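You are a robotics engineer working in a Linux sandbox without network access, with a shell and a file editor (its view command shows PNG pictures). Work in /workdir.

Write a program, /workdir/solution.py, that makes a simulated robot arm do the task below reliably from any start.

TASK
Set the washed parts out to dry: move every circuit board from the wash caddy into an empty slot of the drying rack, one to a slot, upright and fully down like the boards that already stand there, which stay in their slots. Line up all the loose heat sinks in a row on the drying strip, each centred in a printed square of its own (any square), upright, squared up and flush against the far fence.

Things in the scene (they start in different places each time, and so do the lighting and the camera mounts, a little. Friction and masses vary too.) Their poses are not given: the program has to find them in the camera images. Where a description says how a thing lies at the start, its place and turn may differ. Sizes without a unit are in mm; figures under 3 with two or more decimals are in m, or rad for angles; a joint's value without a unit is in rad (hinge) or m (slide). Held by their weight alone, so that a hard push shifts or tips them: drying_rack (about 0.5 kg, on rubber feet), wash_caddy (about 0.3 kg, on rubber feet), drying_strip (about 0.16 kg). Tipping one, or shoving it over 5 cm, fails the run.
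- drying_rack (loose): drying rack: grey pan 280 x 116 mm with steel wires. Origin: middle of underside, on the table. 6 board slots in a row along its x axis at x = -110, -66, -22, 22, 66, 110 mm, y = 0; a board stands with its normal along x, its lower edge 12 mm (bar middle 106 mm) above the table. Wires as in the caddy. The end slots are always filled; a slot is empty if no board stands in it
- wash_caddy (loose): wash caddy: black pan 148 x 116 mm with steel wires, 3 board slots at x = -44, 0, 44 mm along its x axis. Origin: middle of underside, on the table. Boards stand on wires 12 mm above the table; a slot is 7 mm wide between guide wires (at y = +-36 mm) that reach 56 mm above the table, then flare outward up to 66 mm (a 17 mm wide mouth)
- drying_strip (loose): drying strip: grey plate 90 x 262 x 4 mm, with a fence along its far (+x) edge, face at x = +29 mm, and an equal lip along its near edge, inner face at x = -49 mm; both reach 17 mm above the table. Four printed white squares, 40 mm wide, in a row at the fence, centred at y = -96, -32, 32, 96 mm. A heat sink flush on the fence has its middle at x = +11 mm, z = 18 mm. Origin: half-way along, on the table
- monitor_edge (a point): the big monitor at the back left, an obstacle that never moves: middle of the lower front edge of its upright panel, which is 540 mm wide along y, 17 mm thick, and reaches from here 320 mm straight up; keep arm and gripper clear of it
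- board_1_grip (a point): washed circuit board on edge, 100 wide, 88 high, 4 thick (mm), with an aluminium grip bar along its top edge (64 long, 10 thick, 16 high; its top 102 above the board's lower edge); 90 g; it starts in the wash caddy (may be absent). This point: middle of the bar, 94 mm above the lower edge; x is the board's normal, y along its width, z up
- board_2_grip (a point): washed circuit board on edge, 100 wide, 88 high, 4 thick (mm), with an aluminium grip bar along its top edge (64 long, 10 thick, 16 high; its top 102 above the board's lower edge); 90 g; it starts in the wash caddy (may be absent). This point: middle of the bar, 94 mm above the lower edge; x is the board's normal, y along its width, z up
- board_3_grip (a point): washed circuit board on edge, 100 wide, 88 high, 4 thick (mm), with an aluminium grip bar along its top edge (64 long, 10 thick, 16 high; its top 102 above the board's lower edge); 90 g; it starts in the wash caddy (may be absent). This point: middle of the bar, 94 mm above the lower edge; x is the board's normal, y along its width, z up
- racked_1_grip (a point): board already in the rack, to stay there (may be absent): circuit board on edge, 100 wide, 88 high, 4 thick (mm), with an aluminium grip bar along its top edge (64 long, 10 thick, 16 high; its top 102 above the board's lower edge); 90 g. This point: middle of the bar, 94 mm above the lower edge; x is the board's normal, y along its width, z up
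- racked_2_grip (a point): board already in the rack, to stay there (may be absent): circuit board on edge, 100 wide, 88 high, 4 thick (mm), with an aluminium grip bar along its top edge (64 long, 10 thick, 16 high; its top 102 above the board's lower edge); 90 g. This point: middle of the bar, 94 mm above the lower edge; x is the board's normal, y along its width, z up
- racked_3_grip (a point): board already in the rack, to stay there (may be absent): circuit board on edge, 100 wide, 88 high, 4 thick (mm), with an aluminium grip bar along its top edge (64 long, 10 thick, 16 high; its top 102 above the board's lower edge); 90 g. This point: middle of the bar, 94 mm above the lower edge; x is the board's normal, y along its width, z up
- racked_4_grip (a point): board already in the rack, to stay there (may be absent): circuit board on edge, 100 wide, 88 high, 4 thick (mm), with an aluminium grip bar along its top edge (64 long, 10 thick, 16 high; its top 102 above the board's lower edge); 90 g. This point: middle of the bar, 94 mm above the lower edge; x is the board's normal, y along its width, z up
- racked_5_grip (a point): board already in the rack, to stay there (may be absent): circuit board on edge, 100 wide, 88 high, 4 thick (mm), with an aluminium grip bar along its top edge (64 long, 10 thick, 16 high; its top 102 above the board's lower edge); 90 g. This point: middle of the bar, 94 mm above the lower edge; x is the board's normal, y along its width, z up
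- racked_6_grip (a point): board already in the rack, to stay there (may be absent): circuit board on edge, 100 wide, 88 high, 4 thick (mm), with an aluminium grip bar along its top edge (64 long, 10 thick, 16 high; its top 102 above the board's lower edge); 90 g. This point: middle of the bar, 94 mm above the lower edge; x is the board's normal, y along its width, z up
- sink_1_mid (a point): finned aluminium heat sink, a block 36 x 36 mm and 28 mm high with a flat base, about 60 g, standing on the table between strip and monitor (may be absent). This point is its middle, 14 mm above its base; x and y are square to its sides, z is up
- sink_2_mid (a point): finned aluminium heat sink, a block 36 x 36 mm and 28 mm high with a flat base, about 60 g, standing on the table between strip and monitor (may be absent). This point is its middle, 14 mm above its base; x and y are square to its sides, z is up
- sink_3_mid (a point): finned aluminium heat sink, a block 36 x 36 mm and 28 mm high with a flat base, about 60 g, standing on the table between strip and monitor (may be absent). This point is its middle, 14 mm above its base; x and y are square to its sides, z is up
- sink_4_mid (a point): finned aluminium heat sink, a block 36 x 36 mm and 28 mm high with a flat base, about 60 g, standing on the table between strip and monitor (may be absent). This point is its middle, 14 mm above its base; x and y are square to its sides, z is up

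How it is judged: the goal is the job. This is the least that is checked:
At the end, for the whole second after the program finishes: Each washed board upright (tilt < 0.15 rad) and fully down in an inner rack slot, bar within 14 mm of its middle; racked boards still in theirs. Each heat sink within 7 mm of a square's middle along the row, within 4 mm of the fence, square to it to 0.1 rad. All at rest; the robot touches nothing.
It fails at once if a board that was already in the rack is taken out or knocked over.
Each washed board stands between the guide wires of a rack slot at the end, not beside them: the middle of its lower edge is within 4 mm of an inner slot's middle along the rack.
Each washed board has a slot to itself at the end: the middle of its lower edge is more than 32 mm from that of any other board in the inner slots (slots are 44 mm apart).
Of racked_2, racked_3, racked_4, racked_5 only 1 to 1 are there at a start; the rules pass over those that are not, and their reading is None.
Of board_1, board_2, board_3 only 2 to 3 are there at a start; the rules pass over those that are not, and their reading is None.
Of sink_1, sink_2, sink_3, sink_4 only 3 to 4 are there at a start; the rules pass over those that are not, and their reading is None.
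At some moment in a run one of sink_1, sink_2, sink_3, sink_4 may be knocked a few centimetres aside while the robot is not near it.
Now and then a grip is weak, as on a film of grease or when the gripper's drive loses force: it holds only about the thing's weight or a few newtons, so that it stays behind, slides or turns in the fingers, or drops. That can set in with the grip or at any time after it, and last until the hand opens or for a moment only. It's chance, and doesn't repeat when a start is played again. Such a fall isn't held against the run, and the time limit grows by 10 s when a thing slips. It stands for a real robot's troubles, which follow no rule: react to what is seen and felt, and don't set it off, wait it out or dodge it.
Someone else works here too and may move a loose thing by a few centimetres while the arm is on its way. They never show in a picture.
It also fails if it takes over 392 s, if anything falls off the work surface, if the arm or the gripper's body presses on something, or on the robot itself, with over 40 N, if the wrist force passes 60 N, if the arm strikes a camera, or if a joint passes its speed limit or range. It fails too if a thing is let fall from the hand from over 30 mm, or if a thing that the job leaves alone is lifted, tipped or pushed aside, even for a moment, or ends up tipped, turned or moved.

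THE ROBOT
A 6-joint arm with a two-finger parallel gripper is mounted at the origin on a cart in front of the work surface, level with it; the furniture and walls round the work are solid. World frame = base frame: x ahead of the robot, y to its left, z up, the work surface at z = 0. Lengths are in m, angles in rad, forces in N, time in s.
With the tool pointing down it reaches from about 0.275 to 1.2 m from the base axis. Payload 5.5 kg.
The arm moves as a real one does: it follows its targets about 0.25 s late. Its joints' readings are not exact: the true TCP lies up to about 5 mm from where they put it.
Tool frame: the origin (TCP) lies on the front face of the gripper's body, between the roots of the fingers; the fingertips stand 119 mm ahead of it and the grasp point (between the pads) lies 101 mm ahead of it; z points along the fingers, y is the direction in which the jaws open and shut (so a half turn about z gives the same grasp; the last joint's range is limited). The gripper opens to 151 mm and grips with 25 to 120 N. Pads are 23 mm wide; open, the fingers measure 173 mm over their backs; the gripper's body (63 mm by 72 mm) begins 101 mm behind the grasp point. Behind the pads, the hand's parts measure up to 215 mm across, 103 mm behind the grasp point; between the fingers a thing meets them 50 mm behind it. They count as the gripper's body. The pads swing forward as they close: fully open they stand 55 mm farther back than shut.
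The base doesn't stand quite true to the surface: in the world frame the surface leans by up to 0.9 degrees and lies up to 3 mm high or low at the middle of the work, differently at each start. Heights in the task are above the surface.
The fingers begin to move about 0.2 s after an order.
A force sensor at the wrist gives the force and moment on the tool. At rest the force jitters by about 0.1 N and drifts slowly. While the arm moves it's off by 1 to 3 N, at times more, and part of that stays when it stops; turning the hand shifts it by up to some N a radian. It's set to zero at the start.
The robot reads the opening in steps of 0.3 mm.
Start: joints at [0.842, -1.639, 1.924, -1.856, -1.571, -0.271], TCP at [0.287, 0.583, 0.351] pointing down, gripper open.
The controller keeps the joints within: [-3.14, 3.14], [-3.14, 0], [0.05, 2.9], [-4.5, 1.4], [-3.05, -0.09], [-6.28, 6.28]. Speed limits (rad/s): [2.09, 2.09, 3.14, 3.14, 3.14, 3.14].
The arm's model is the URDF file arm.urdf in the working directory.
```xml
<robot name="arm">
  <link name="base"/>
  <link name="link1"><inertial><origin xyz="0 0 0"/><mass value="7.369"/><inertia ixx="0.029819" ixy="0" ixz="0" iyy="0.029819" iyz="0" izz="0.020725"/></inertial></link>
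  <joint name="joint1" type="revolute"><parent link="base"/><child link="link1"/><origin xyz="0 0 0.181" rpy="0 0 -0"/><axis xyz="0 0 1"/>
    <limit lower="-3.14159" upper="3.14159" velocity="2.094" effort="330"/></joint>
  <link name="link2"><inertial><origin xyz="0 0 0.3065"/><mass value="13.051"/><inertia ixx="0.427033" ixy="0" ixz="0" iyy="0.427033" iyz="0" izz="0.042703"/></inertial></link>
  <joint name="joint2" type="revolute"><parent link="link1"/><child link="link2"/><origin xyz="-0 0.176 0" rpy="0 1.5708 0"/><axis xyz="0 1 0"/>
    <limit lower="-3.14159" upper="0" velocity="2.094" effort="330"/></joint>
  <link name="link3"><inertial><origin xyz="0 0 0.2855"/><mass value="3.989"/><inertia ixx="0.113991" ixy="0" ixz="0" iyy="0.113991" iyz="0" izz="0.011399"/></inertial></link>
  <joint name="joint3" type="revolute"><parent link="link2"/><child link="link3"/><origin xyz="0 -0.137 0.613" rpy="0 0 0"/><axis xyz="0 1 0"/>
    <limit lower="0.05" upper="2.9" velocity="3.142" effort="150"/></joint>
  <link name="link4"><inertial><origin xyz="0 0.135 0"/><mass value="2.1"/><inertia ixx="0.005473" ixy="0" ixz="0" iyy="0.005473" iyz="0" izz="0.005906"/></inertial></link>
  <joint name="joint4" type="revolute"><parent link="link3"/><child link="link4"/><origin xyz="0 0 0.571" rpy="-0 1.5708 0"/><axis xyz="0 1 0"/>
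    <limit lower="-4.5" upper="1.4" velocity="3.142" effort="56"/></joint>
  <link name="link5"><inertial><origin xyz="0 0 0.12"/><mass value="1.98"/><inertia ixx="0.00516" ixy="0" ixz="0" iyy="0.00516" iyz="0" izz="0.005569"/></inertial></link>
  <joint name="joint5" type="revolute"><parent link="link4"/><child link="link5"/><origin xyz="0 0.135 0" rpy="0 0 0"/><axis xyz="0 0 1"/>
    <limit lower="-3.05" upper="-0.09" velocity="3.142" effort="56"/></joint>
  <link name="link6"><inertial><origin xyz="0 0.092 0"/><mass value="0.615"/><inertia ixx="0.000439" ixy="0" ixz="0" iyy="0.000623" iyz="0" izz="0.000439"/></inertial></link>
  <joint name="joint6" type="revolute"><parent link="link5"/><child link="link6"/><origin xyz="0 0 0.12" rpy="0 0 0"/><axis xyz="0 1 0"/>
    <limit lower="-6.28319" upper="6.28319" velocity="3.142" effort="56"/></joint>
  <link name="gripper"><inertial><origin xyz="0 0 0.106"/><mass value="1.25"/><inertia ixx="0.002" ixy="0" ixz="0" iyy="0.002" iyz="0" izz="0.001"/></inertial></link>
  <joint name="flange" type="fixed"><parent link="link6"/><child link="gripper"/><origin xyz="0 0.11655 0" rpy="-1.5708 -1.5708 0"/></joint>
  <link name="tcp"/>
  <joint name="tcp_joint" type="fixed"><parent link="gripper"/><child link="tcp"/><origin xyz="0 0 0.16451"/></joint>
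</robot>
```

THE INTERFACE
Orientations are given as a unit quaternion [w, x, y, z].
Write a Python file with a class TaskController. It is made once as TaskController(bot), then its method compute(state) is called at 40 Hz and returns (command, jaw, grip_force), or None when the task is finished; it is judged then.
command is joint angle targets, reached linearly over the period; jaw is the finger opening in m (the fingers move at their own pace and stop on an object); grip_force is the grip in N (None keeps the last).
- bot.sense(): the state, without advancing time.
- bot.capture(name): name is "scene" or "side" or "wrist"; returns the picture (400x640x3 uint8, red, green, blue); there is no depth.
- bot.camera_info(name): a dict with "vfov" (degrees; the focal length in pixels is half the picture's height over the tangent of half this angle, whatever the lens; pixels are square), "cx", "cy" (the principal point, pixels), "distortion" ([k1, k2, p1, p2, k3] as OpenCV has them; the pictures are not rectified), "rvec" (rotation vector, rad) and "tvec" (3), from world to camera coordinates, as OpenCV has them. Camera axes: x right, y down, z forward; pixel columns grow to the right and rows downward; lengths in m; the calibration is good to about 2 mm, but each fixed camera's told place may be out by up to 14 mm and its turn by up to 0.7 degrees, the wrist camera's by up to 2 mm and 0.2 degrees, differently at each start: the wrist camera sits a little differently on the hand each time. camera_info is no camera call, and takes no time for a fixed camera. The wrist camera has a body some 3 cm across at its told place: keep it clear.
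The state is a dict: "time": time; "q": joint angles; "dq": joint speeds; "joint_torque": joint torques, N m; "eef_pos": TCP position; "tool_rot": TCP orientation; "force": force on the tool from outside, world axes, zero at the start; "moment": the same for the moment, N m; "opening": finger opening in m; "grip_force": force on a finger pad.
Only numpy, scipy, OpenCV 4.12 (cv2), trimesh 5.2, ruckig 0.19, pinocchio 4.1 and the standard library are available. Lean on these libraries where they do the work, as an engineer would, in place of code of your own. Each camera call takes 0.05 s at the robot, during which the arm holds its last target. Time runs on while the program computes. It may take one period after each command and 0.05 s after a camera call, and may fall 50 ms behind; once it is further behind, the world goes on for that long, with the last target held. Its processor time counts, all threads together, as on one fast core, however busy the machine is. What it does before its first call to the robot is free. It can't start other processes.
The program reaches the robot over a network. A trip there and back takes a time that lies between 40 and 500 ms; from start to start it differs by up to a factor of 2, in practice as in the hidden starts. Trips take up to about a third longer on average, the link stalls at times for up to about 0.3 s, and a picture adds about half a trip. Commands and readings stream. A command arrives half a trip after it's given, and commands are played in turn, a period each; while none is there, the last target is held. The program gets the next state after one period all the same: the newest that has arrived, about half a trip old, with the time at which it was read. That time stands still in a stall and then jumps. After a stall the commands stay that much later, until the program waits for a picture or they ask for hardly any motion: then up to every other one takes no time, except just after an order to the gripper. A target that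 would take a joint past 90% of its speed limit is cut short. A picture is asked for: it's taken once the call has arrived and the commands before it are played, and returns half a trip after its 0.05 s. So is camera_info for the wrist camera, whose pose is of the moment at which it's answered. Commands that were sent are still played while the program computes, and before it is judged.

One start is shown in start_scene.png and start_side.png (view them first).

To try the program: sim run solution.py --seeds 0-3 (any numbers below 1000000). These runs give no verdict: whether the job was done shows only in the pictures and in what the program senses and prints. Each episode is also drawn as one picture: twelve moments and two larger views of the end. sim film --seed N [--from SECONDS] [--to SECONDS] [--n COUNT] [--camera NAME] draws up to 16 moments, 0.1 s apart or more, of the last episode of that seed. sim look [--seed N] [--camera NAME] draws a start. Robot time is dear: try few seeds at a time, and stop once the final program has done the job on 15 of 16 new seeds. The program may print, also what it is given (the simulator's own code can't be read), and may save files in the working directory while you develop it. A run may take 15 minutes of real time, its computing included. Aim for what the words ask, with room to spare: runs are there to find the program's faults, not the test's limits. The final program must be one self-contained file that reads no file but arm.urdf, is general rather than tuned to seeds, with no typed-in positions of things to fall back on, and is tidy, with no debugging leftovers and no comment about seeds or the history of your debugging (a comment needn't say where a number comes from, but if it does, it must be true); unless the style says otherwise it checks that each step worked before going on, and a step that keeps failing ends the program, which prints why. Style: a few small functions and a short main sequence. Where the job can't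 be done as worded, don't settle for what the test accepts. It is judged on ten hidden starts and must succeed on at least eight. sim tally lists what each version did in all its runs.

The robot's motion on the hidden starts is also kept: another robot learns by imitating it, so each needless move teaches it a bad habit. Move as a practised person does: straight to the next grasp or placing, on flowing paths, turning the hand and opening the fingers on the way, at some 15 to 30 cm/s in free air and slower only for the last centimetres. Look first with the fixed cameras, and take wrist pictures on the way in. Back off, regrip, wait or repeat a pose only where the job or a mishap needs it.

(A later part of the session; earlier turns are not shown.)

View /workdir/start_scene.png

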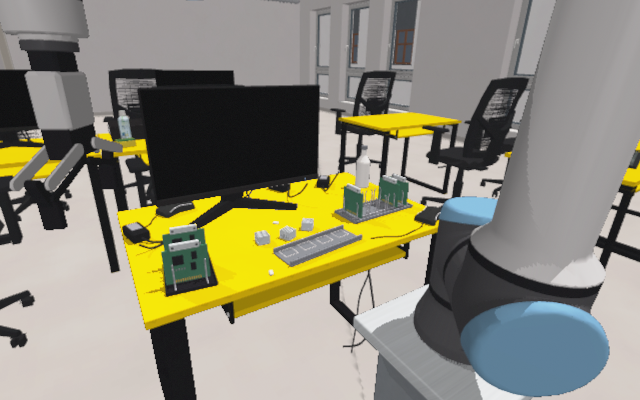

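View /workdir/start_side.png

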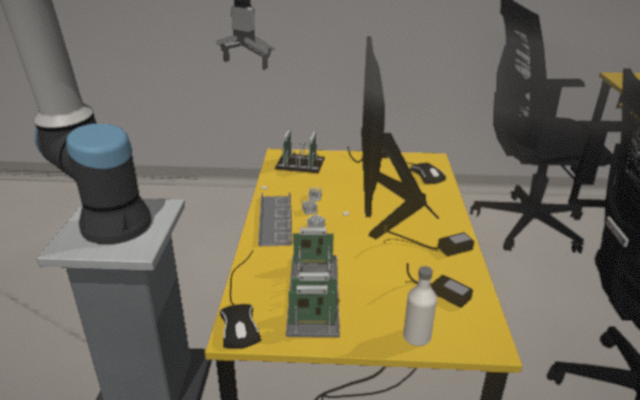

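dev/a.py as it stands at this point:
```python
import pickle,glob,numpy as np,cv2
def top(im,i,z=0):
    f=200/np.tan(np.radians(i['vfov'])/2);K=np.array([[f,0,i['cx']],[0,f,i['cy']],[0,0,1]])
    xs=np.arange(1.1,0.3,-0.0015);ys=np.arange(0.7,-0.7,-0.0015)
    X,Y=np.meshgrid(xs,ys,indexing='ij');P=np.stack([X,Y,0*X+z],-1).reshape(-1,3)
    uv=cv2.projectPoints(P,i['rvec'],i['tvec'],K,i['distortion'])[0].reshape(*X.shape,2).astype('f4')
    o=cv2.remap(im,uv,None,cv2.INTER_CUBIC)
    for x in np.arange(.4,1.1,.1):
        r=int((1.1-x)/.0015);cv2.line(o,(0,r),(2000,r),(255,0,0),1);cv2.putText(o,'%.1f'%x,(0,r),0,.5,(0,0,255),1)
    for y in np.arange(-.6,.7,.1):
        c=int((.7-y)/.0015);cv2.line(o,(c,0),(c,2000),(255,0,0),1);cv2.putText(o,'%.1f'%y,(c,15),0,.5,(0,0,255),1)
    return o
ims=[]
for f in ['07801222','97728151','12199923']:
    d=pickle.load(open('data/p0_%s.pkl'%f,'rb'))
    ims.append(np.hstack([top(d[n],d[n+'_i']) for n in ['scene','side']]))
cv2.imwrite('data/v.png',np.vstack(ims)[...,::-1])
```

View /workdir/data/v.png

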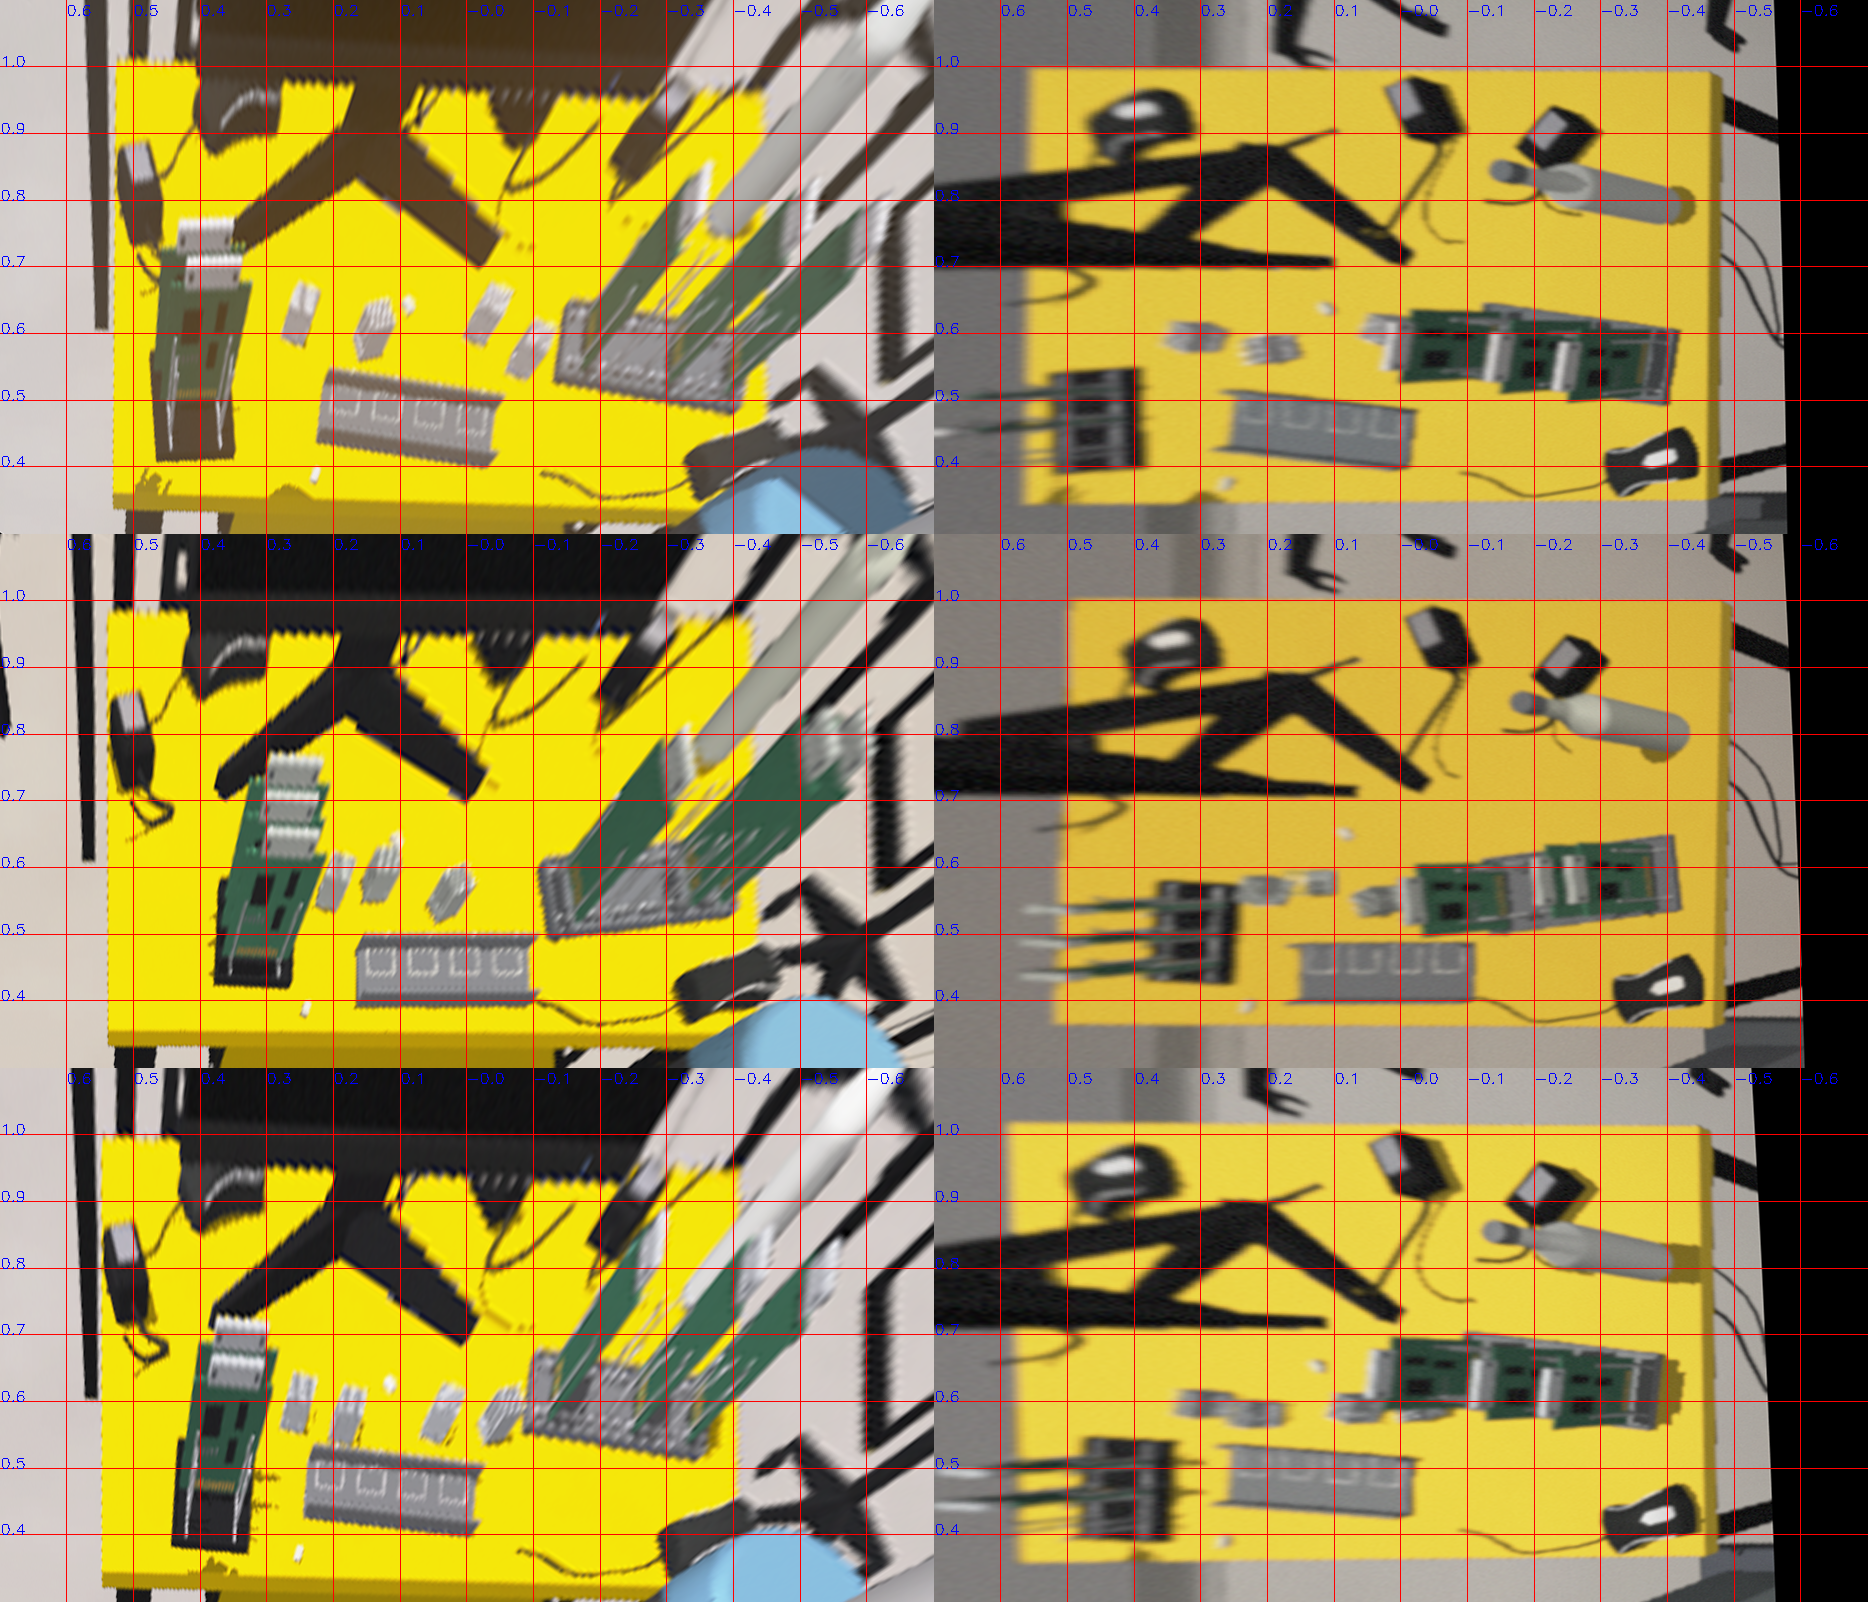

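```bash
cd /workdir; cat > dev/mini.py <<'E'
import numpy as np, pickle, pinocchio as pin
from scipy.spatial.transform import Rotation as Rot
M=pin.buildModelFromUrdf('arm.urdf');D=M.createData();F=M.getFrameId('tcp')
def fk(q):
    pin.framesForwardKinematics(M,D,q);return D.oMf[F].copy()
def ik(p,yaw,q):
    R=Rot.from_euler('z',yaw).as_matrix()@np.diag([1,-1,-1.]);T=pin.SE3(R,np.array(p))
    for _ in range(4):
        e=pin.log6(fk(q).actInv(T)).vector;q=q+np.linalg.solve(pin.computeFrameJacobian(M,D,q,F),e)
    return q
class TaskController:
    def __init__(s,bot):
        s.bot=bot;s.st=bot.sense();s.q=s.st['q'].copy();T=fk(s.q)
        s.x=np.r_[T.translation,np.arctan2(T.rotation[1,0],T.rotation[0,0])];s.jaw=.15;s.f=40;s.g=s.run();s.log=[];s.pics=[]
    def compute(s,st):
        s.st=st
        try: next(s.g)
        except StopIteration:
            pickle.dump((s.log,s.pics),open('data/%s.pkl'%s.name,'wb'));return None
        s.log.append((st,s.q.copy(),s.jaw));return s.q,s.jaw,s.f
    def go(s,x,T):
        x=np.array(x,float);x0=s.x.copy();n=int(T*40)
        for i in range(1,n+1):
            u=i/n;s.x=x0+(x-x0)*u**3*(10-15*u+6*u*u);s.q=ik(s.x[:3],s.x[3],s.q);yield
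    def wait(s,T):
        for i in range(int(T*40)):yield
    def pic(s,n='wrist'):
        im=s.bot.capture(n);st=s.bot.sense();s.pics.append((n,im,s.bot.camera_info(n),st,len(s.log)))
E
cat dev/mini.py - > dev/probe1.py <<'E'
    name='p1'
    def run(s):
        pi=np.pi
        s.jaw=.03
        yield from s.go([.475,.43,.29,1.5*pi],2.5); yield from s.wait(.6); s.pic(); s.pic('scene');s.pic('side')
        s.jaw=.0
        yield from s.go([.475,.43,.35,1.5*pi],.8); yield from s.wait(.6); s.pic()
        s.jaw=.052
        yield from s.go([.56,.12,.30,pi],1.8); yield from s.wait(.6); s.pic()
        yield from s.go([.58,.16,.2,pi],1); yield from s.wait(.6); s.pic(); s.pic('side')
        yield from s.go([.48,.10,.19,pi],1); yield from s.wait(.6); s.pic()
        yield from s.go([.48,.10,.35,pi],1); s.jaw=.01
        yield from s.go([.57,-.26,.355,pi],1.8); yield from s.wait(.6); s.pic(); s.pic('scene');s.pic('side')
        s.jaw=.15; yield from s.wait(2); s.pic()
E
sim run dev/probe1.py --seeds 0
cat > dev/a.py <<'E'
import pickle,numpy as np,cv2
log,pics=pickle.load(open('data/p1.pkl','rb'))
w=[p[1] for p in pics if p[0]=='wrist']; w.append([p[1] for p in pics if p[0]=='scene'][0])
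cv2.imwrite('data/v.png',np.vstack([np.hstack(w[i:i+2]) for i in range(0,8,2)])[...,::-1])
E
python dev/a.py; python -c "import matplotlib"
```

View /workdir/data/v.png

```text
seed 0: ran (22.69 s)
  peaks (forces smoothed over 0.04 s; joint_speed as a share of its limit): {'wrist_N': 1.83, 'joint_speed': 0.89}
seed 0 drawn, picture: /workdir/pics/film_5_0.png
1 run
Traceback (most recent call last):
  File "<string>", line 1, in <module>
    import matplotlib
ModuleNotFoundError: No module named 'matplotlib'
```

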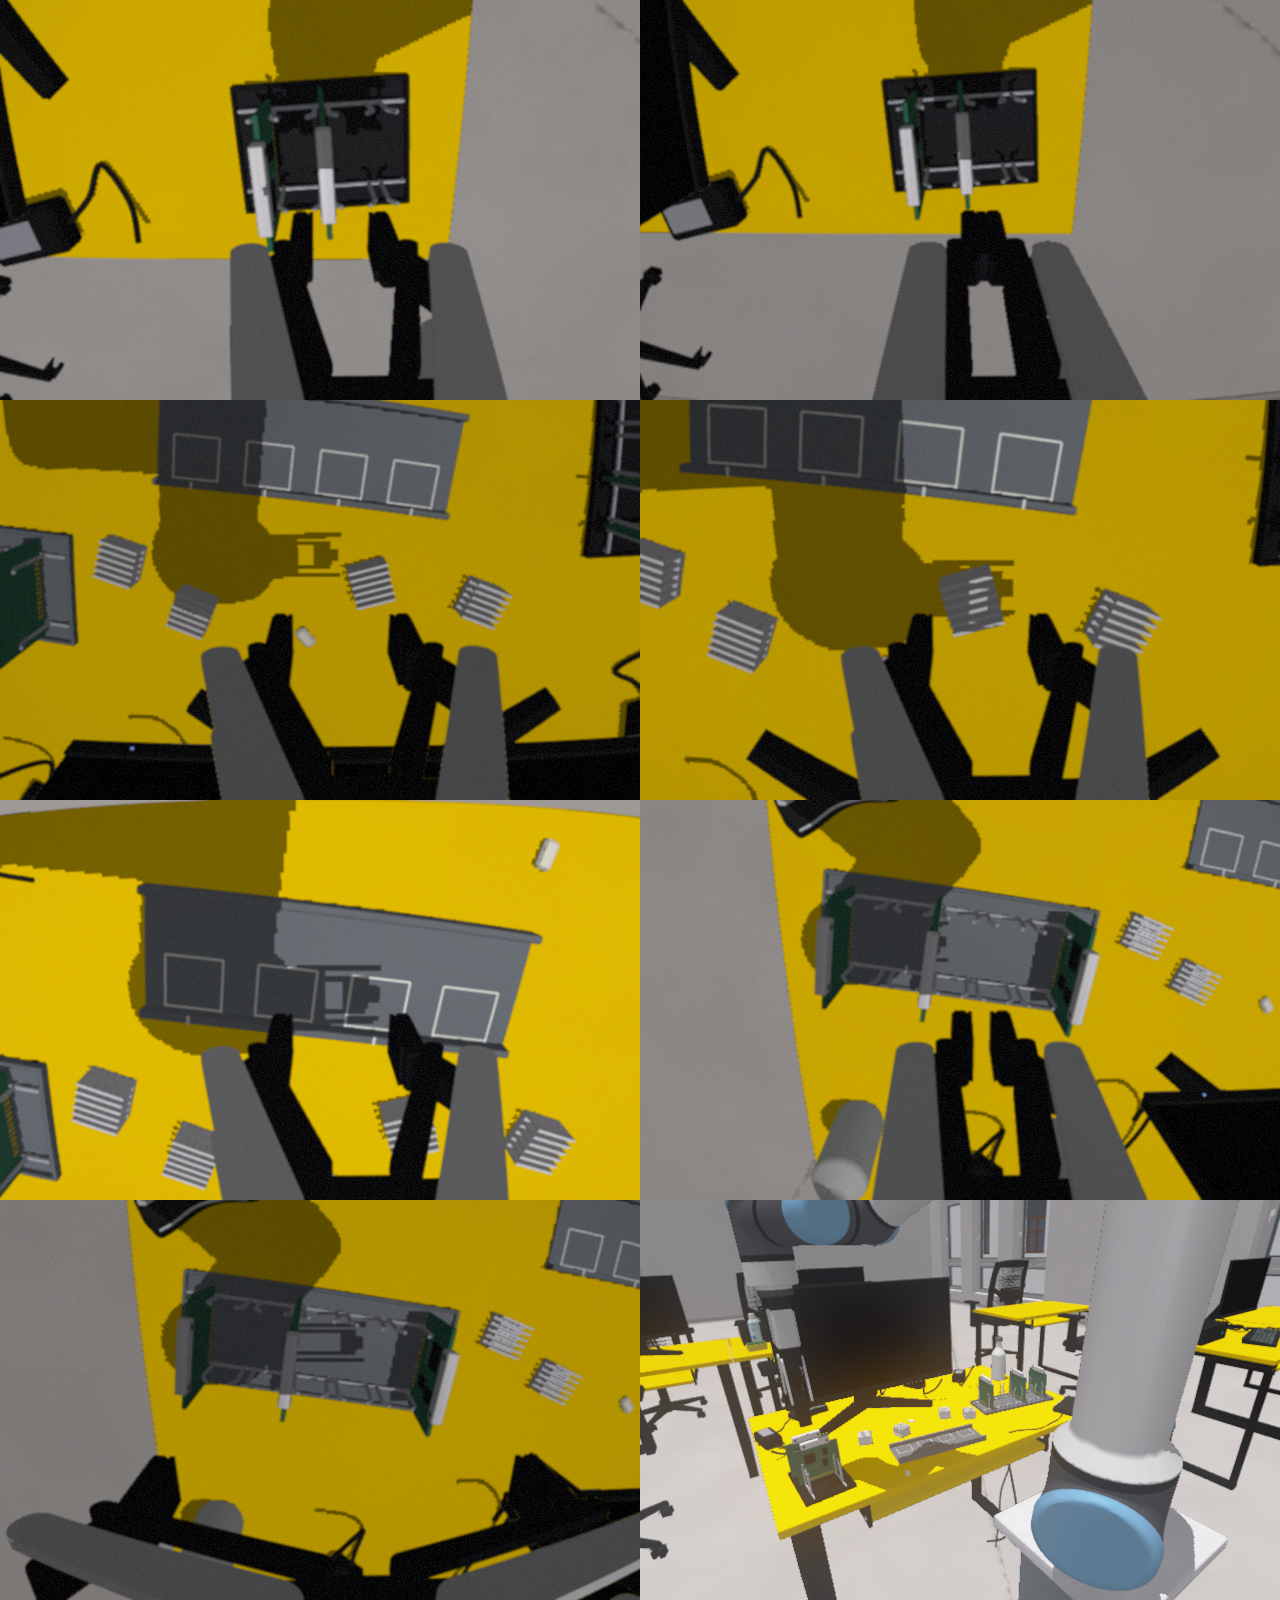

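```bash
cd /workdir; cat > dev/a.py <<'E'
import pickle,numpy as np,cv2,sys
sys.path.insert(0,'dev');from mini import *
np.set_printoptions(precision=4,suppress=True,linewidth=200)
log,pics=pickle.load(open('data/p1.pkl','rb'))
for i,(st,q,j) in enumerate(log):
    if i%4==0 and (i<330 or i>len(log)-90): print(i,'%.3f'%st['time'],fk(q).translation,st['eef_pos'],'%.3f %.3f'%(q[5],st['q'][5]),st['force'].round(2),j,'%.4f %.1f'%(st['opening'],st['grip_force']))
for n,im,i,st,k in pics:
    if n=='wrist':
        R=cv2.Rodrigues(i['rvec'])[0];c=-R.T@i['tvec'];T=fk(st['q']);print(k,st['time'],T.rotation.T@(c-T.translation)*1000,Rot.from_matrix(T.rotation.T@R.T).as_rotvec(),st['force'],st['moment'])
w=[p[1] for p in pics if p[0]=='wrist']
u=lambda a:cv2.resize(a,None,fx=3,fy=3,interpolation=cv2.INTER_CUBIC)
cv2.imwrite('data/v.png',np.vstack([np.hstack([u(w[0][50:290,200:440]),u(w[3][50:290,260:500])]),np.hstack([u(w[5][40:280,160:480]),u(w[3][50:290,0:160])])])[...,::-1])
E
python dev/a.py
```

View /workdir/data/v.png

```text
0 0.000 [0.2873 0.5831 0.3507] [0.2873 0.5831 0.3507] -0.271 -0.271 [0. 0. 0.] 0.03 0.1509 0.0
4 0.000 [0.2875 0.5829 0.3506] [0.2873 0.5831 0.3507] -0.276 -0.271 [0. 0. 0.] 0.03 0.1509 0.0
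8 0.092 [0.2885 0.5821 0.3503] [0.2873 0.5831 0.3507] -0.296 -0.271 [-0.05 -0.08  0.01] 0.03 0.1509 0.0
12 0.192 [0.2907 0.5803 0.3496] [0.2873 0.5831 0.3507] -0.342 -0.271 [ 0.05 -0.   -0.05] 0.03 0.1509 0.0
16 0.300 [0.2943 0.5773 0.3484] [0.2873 0.5831 0.3507] -0.420 -0.271 [-0.13 -0.05  0.02] 0.03 0.1509 0.0
20 0.400 [0.2997 0.573  0.3467] [0.2875 0.5829 0.3507] -0.534 -0.275 [-0.27  0.02  0.18] 0.03 0.1418 0.0
24 0.492 [0.3067 0.5672 0.3444] [0.2881 0.5824 0.3505] -0.684 -0.288 [-0.28  0.36 -0.12] 0.03 0.1295 0.0
28 0.600 [0.3155 0.5601 0.3416] [0.2897 0.5811 0.3499] -0.870 -0.323 [-0.84  0.17 -0.12] 0.03 0.1112 0.0
32 0.700 [0.3258 0.5517 0.3383] [0.2925 0.5789 0.3491] -1.088 -0.382 [-1.39  0.33 -0.06] 0.03 0.0914 0.0
36 0.800 [0.3374 0.5422 0.3345] [0.2967 0.5754 0.3477] -1.336 -0.472 [-1.53  0.65 -0.56] 0.03 0.0738 0.0
40 0.892 [0.3501 0.5318 0.3304] [0.3018 0.5713 0.346 ] -1.607 -0.579 [-1.74 -0.05 -0.99] 0.03 0.0592 0.0
44 0.992 [0.3637 0.5208 0.326 ] [0.3085 0.5659 0.3439] -1.894 -0.721 [-2.07  0.73 -0.48] 0.03 0.0432 0.0
48 1.083 [0.3776 0.5094 0.3215] [0.3162 0.5597 0.3414] -2.190 -0.884 [-2.75  1.11  0.37] 0.03 0.0304 0.0
52 1.183 [0.3917 0.4979 0.3169] [0.3261 0.5517 0.3382] -2.489 -1.094 [-2.85 -0.52  0.09] 0.03 0.0301 0.0
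56 1.283 [0.4055 0.4867 0.3125] [0.3375 0.5425 0.3346] -2.781 -1.334 [-4.76 -0.57  0.25] 0.03 0.0301 0.0
60 1.400 [0.4186 0.476  0.3082] [0.3519 0.5308 0.3299] -3.060 -1.640 [-4.27 -0.22 -0.5 ] 0.03 0.0301 0.0
64 1.492 [0.4309 0.466  0.3043] [0.3638 0.5212 0.3261] -3.319 -1.891 [-4.13 -1.8   0.21] 0.03 0.0301 0.0
68 1.583 [0.4419 0.457  0.3007] [0.3759 0.5114 0.3222] -3.552 -2.147 [-4.78 -2.55  0.34] 0.03 0.0301 0.0
72 1.700 [0.4514 0.4492 0.2976] [0.3913 0.4988 0.3172] -3.754 -2.475 [-4.62 -4.41 -0.17] 0.03 0.0301 0.0
76 1.800 [0.4593 0.4428 0.2951] [0.4046 0.488  0.3129] -3.921 -2.757 [-4.99 -4.9  -0.37] 0.03 0.0301 0.0
80 1.900 [0.4655 0.4377 0.2931] [0.4179 0.4771 0.3086] -4.052 -3.038 [-3.03 -6.63 -0.11] 0.03 0.0301 0.0
84 2.000 [0.47   0.4341 0.2916] [0.4304 0.4669 0.3045] -4.146 -3.303 [-2.68 -7.12  0.01] 0.03 0.0301 0.0
88 2.100 [0.4729 0.4317 0.2907] [0.4414 0.4578 0.3009] -4.207 -3.536 [-2.24 -7.37  0.54] 0.03 0.0301 0.0
92 2.192 [0.4744 0.4305 0.2902] [0.4501 0.4507 0.2981] -4.240 -3.720 [-1.91 -7.5  -0.31] 0.03 0.0301 0.0
96 2.300 [0.475 0.43  0.29 ] [0.4585 0.4437 0.2953] -4.251 -3.900 [-0.83 -6.85  0.38] 0.03 0.0301 0.0
100 2.400 [0.475 0.43  0.29 ] [0.4645 0.4387 0.2934] -4.252 -4.028 [-0.3  -7.67 -0.78] 0.03 0.0301 0.0
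104 2.500 [0.475 0.43  0.29 ] [0.4689 0.435  0.2919] -4.252 -4.122 [-0.29 -7.68 -0.47] 0.03 0.0301 0.0
108 2.592 [0.475 0.43  0.29 ] [0.4717 0.4328 0.2911] -4.252 -4.180 [-0.19 -7.54 -0.27] 0.03 0.0301 0.0
112 2.692 [0.475 0.43  0.29 ] [0.4734 0.4313 0.2905] -4.252 -4.218 [-0.05 -7.46 -0.31] 0.03 0.0301 0.0
116 2.800 [0.475 0.43  0.29 ] [0.4744 0.4305 0.2902] -4.252 -4.238 [ 0.39 -7.37 -0.43] 0.03 0.0301 0.0
120 2.900 [0.475 0.43  0.29 ] [0.4747 0.4302 0.2901] -4.252 -4.246 [ 0.36 -7.45 -0.04] 0.03 0.0301 0.0
124 3.000 [0.475 0.43  0.29 ] [0.4749 0.4301 0.29  ] -4.252 -4.249 [ 0.24 -7.51 -0.11] 0.0 0.0301 0.0
128 4.417 [0.475  0.43   0.2918] [0.475 0.43  0.29 ] -4.252 -4.252 [ 0.38 -7.15 -0.13] 0.0 0.0301 0.0
132 4.517 [0.475  0.43   0.2984] [0.475 0.43  0.29 ] -4.252 -4.252 [ 0.24 -7.25 -0.24] 0.0 0.0301 0.0
136 4.608 [0.475  0.43   0.3097] [0.475 0.43  0.29 ] -4.252 -4.252 [ 0.21 -7.21 -0.14] 0.0 0.0301 0.0
140 4.717 [0.475  0.43   0.3235] [0.475  0.43   0.2901] -4.252 -4.252 [ 0.29 -7.23 -0.29] 0.0 0.0301 0.0
144 4.817 [0.475  0.43   0.3365] [0.4749 0.43   0.2914] -4.252 -4.252 [ 0.27 -7.35 -1.02] 0.0 0.0158 0.0
148 4.908 [0.475  0.43   0.3456] [0.4749 0.4299 0.2949] -4.252 -4.252 [ 0.6  -7.46 -1.01] 0.0 0.0013 0.0
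152 5.000 [0.475  0.43   0.3496] [0.4749 0.43   0.3013] -4.252 -4.252 [ 0.5  -7.68 -0.91] 0.0 0.0000 0.0
156 5.108 [0.475 0.43  0.35 ] [0.475  0.43   0.3122] -4.252 -4.252 [-0.49 -7.48 -1.14] 0.0 -0.0000 0.0
160 5.208 [0.475 0.43  0.35 ] [0.4752 0.4301 0.324 ] -4.252 -4.252 [ 0.39 -8.   -0.47] 0.0 -0.0000 0.0
164 5.317 [0.475 0.43  0.35 ] [0.4752 0.4301 0.3356] -4.252 -4.252 [ 0.48 -7.42 -0.47] 0.0 -0.0000 0.0
168 5.408 [0.475 0.43  0.35 ] [0.4752 0.4301 0.3426] -4.252 -4.252 [-0.02 -6.99 -0.01] 0.0 0.0000 0.0
172 5.517 [0.475 0.43  0.35 ] [0.4751 0.4301 0.347 ] -4.252 -4.252 [-0.01 -7.73  0.4 ] 0.0 0.0000 0.0
176 5.617 [0.475 0.43  0.35 ] [0.4751 0.43   0.3487] -4.252 -4.252 [ 0.01 -7.19  0.03] 0.0 0.0000 0.0
180 5.717 [0.475 0.43  0.35 ] [0.475  0.43   0.3495] -4.252 -4.252 [ 0.36 -7.47 -0.26] 0.052 0.0000 0.0
184 6.392 [0.4753 0.4291 0.3498] [0.475 0.43  0.35 ] -4.249 -4.252 [ 0.33 -7.4  -0.33] 0.052 0.0000 0.0
188 6.492 [0.4764 0.425  0.3492] [0.475 0.43  0.35 ] -4.235 -4.252 [ 0.4  -7.3  -0.46] 0.052 0.0000 0.0
192 6.583 [0.4787 0.4163 0.3478] [0.475 0.43  0.35 ] -4.205 -4.252 [ 0.41 -7.28 -0.3 ] 0.052 -0.0000 0.0
196 6.692 [0.4826 0.4023 0.3455] [0.475 0.43  0.35 ] -4.158 -4.251 [ 0.39 -7.16 -0.29] 0.052 -0.0000 0.0
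200 6.783 [0.4879 0.3828 0.3424] [0.4751 0.4295 0.3499] -4.092 -4.250 [-0.08 -7.04 -0.28] 0.052 0.0090 0.0
204 6.892 [0.4946 0.3584 0.3385] [0.4758 0.4271 0.3495] -4.012 -4.241 [ 0.03 -6.84  0.67] 0.052 0.0264 0.0
208 6.992 [0.5024 0.3301 0.3339] [0.4774 0.4215 0.3487] -3.919 -4.222 [ 0.02 -6.61  0.28] 0.052 0.0424 0.0
212 7.092 [0.5109 0.2991 0.3289] [0.4802 0.4117 0.3471] -3.818 -4.189 [-0.88 -5.98  0.59] 0.052 0.0520 0.0
216 7.183 [0.5197 0.2669 0.3237] [0.484  0.3983 0.345 ] -3.714 -4.144 [-1.08 -5.85  0.63] 0.052 0.0520 0.0
220 7.283 [0.5284 0.2352 0.3186] [0.4895 0.379  0.3419] -3.612 -4.080 [-0.89 -6.67 -0.31] 0.052 0.0520 0.0
224 7.392 [0.5366 0.2053 0.3138] [0.4969 0.353  0.3377] -3.516 -3.994 [-1.99 -6.09  1.78] 0.052 0.0520 0.0
228 7.483 [0.5439 0.1788 0.3095] [0.5041 0.3278 0.3337] -3.431 -3.911 [-2.01 -6.1  -0.14] 0.052 0.0520 0.0
232 7.592 [0.5499 0.1568 0.3059] [0.5133 0.2953 0.3284] -3.359 -3.806 [-2.44 -6.83 -0.4 ] 0.052 0.0520 0.0
236 7.683 [0.5545 0.14   0.3032] [0.5212 0.267  0.3238] -3.305 -3.714 [-4.12 -6.94  0.25] 0.052 0.0520 0.0
240 7.792 [0.5576 0.1287 0.3014] [0.5303 0.234  0.3185] -3.268 -3.608 [-3.13 -6.14  0.33] 0.052 0.0520 0.0
244 7.892 [0.5593 0.1224 0.3004] [0.5379 0.2056 0.3138] -3.247 -3.517 [-2.79 -5.72  0.46] 0.052 0.0520 0.0
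248 7.992 [0.5599 0.1202 0.3   ] [0.5446 0.1804 0.3097] -3.240 -3.436 [-5.18 -7.18 -0.47] 0.052 0.0520 0.0
252 8.092 [0.56 0.12 0.3 ] [0.5501 0.1595 0.3063] -3.239 -3.368 [-4.24 -5.79  0.3 ] 0.052 0.0520 0.0
256 8.192 [0.56 0.12 0.3 ] [0.5542 0.1434 0.3037] -3.239 -3.316 [-4.25 -5.25  0.03] 0.052 0.0520 0.0
260 8.292 [0.56 0.12 0.3 ] [0.557  0.1323 0.3019] -3.239 -3.280 [-3.68 -5.75 -0.49] 0.052 0.0520 0.0
264 8.383 [0.56 0.12 0.3 ] [0.5585 0.1262 0.301 ] -3.239 -3.260 [-4.69 -5.42  0.24] 0.052 0.0520 0.0
268 8.483 [0.56 0.12 0.3 ] [0.5593 0.1227 0.3004] -3.239 -3.248 [-4.36 -5.16  0.13] 0.052 0.0520 0.0
272 8.592 [0.56 0.12 0.3 ] [0.5597 0.1211 0.3002] -3.239 -3.243 [-4.45 -4.73 -0.34] 0.052 0.0520 0.0
276 8.692 [0.56 0.12 0.3 ] [0.5599 0.1204 0.3001] -3.239 -3.241 [-4.61 -4.69 -0.13] 0.052 0.0520 0.0
280 9.358 [0.5603 0.1206 0.2984] [0.56 0.12 0.3 ] -3.238 -3.239 [-4.6  -4.51 -0.12] 0.052 0.0520 0.0
284 9.450 [0.5616 0.1232 0.2921] [0.56 0.12 0.3 ] -3.233 -3.239 [-4.54 -4.6  -0.17] 0.052 0.0520 0.0
288 9.575 [0.564  0.1279 0.2802] [0.56 0.12 0.3 ] -3.224 -3.239 [-4.54 -4.62 -0.12] 0.052 0.0520 0.0
292 9.675 [0.5672 0.1345 0.2639] [0.56   0.1201 0.2999] -3.212 -3.239 [-4.6  -4.87  0.15] 0.052 0.0520 0.0
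296 9.775 [0.5709 0.1419 0.2453] [0.5602 0.1203 0.2993] -3.198 -3.239 [-4.67 -4.95  0.36] 0.052 0.0520 0.0
300 9.875 [0.5745 0.149  0.2275] [0.5608 0.1214 0.2967] -3.185 -3.237 [-4.82 -4.93  0.84] 0.052 0.0520 0.0
304 9.975 [0.5774 0.1547 0.2132] [0.5623 0.124  0.2901] -3.175 -3.231 [-5.52 -4.86  0.7 ] 0.052 0.0520 0.0
308 10.058 [0.5792 0.1584 0.2041] [0.5642 0.1275 0.2813] -3.169 -3.225 [-4.31 -4.2   0.89] 0.052 0.0520 0.0
312 10.167 [0.5799 0.1598 0.2004] [0.5674 0.1337 0.2658] -3.166 -3.213 [-4.97 -4.05  0.07] 0.052 0.0520 0.0
316 10.275 [0.58 0.16 0.2 ] [0.571  0.1408 0.2478] -3.166 -3.200 [-5.19 -5.26 -0.01] 0.052 0.0520 0.0
320 10.367 [0.58 0.16 0.2 ] [0.5739 0.1467 0.2329] -3.166 -3.189 [-4.28 -5.19 -0.99] 0.052 0.0520 0.0
324 10.475 [0.58 0.16 0.2 ] [0.5766 0.1526 0.2182] -3.166 -3.179 [-3.92 -4.35 -0.49] 0.052 0.0520 0.0
328 10.567 [0.58 0.16 0.2 ] [0.5781 0.156  0.2095] -3.166 -3.173 [-4.27 -4.81 -0.66] 0.052 0.0520 0.0
532 17.175 [ 0.57  -0.26   0.355] [ 0.5691 -0.2561  0.3549] -3.851 -3.847 [-4.47 -4.96 -0.01] 0.01 0.0100 0.0
536 17.275 [ 0.57  -0.26   0.355] [ 0.5696 -0.2583  0.355 ] -3.851 -3.849 [-4.24 -4.94 -0.19] 0.01 0.0100 0.0
540 17.367 [ 0.57  -0.26   0.355] [ 0.5698 -0.2593  0.355 ] -3.851 -3.850 [-4.45 -4.87 -0.29] 0.15 0.0100 0.0
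544 18.775 [ 0.57  -0.26   0.355] [ 0.57  -0.26   0.355] -3.851 -3.851 [-4.74 -4.88 -0.43] 0.15 0.0100 0.0
548 18.875 [ 0.57  -0.26   0.355] [ 0.57  -0.26   0.355] -3.851 -3.851 [-4.72 -4.89 -0.41] 0.15 0.0100 0.0
552 18.983 [ 0.57  -0.26   0.355] [ 0.57  -0.26   0.355] -3.851 -3.851 [-4.59 -4.86 -0.4 ] 0.15 0.0100 0.0
556 19.075 [ 0.57  -0.26   0.355] [ 0.57  -0.26   0.355] -3.851 -3.851 [-4.58 -5.02 -0.39] 0.15 0.0100 0.0
560 19.183 [ 0.57  -0.26   0.355] [ 0.57  -0.26   0.355] -3.851 -3.851 [-4.7  -4.94 -0.19] 0.15 0.0243 0.0
564 19.275 [ 0.57  -0.26   0.355] [ 0.57  -0.26   0.355] -3.851 -3.851 [-4.68 -4.82 -0.28] 0.15 0.0389 0.0
568 19.383 [ 0.57  -0.26   0.355] [ 0.57  -0.26   0.355] -3.851 -3.851 [-4.71 -4.67 -0.1 ] 0.15 0.0562 0.0
572 19.483 [ 0.57  -0.26   0.355] [ 0.57  -0.26   0.355] -3.851 -3.851 [-4.69 -4.73 -0.45] 0.15 0.0723 0.0
576 19.583 [ 0.57  -0.26   0.355] [ 0.57  -0.26   0.355] -3.851 -3.851 [-4.61 -4.78 -0.15] 0.15 0.0884 0.0
580 19.683 [ 0.57  -0.26   0.355] [ 0.57  -0.26   0.355] -3.851 -3.851 [-4.69 -4.77 -0.08] 0.15 0.1044 0.0
584 19.783 [ 0.57  -0.26   0.355] [ 0.57  -0.26   0.355] -3.851 -3.851 [-4.54 -4.67  0.16] 0.15 0.1202 0.0
588 19.883 [ 0.57  -0.26   0.355] [ 0.57  -0.26   0.355] -3.851 -3.851 [-4.61 -4.75 -0.32] 0.15 0.1353 0.0
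592 19.983 [ 0.57  -0.26   0.355] [ 0.57  -0.26   0.355] -3.851 -3.851 [-4.72 -4.88 -0.43] 0.15 0.1471 0.0
596 20.075 [ 0.57  -0.26   0.355] [ 0.57  -0.26   0.355] -3.851 -3.851 [-4.56 -4.74 -0.34] 0.15 0.1501 0.0
600 20.175 [ 0.57  -0.26   0.355] [ 0.57  -0.26   0.355] -3.851 -3.851 [-4.4  -4.78 -0.26] 0.15 0.1501 0.0
604 20.275 [ 0.57  -0.26   0.355] [ 0.57  -0.26   0.355] -3.851 -3.851 [-4.61 -4.83 -0.32] 0.15 0.1501 0.0
608 20.383 [ 0.57  -0.26   0.355] [ 0.57  -0.26   0.355] -3.851 -3.851 [-4.55 -4.72 -0.32] 0.15 0.1501 0.0
612 20.483 [ 0.57  -0.26   0.355] [ 0.57  -0.26   0.355] -3.851 -3.851 [-4.58 -4.77 -0.38] 0.15 0.1501 0.0
616 20.583 [ 0.57  -0.26   0.355] [ 0.57  -0.26   0.355] -3.851 -3.851 [-4.59 -4.68 -0.35] 0.15 0.1501 0.0
124 3.3917 [  98.2107  -12.1507 -103.2864] [-0.2868 -0.2881  1.5518] [ 0.4119 -7.256  -0.0626] [-0.2658 -0.0037 -0.0515]
180 6.0833 [  98.2068  -12.1392 -103.3035] [-0.2868 -0.2881  1.5519] [ 0.3549 -7.2458 -0.4447] [-0.2549 -0.0065 -0.0682]
276 9.05 [  98.2057  -12.1463 -103.2874] [-0.2868 -0.2881  1.552 ] [-4.5503 -4.6952 -0.1202] [-0.1727  0.1624 -0.0349]
340 11.2333 [  98.2019  -12.1306 -103.2625] [-0.2868 -0.2881  1.5519] [-4.486  -4.6083 -0.1571] [-0.1813  0.157  -0.0275]
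404 13.7667 [  98.2286  -12.1506 -103.2812] [-0.2868 -0.2881  1.5519] [-4.5719 -4.5644  0.0317] [-0.172   0.1658 -0.0301]
540 17.7417 [  98.2053  -12.1643 -103.2902] [-0.2868 -0.2881  1.5519] [-4.7723 -4.903  -0.3242] [-0.1829  0.1812 -0.0379]
620 21.0417 [  98.2093  -12.1429 -103.2918] [-0.2868 -0.2881  1.5519] [-4.5951 -4.7663 -0.3402] [-0.1734  0.1706 -0.0268]
```

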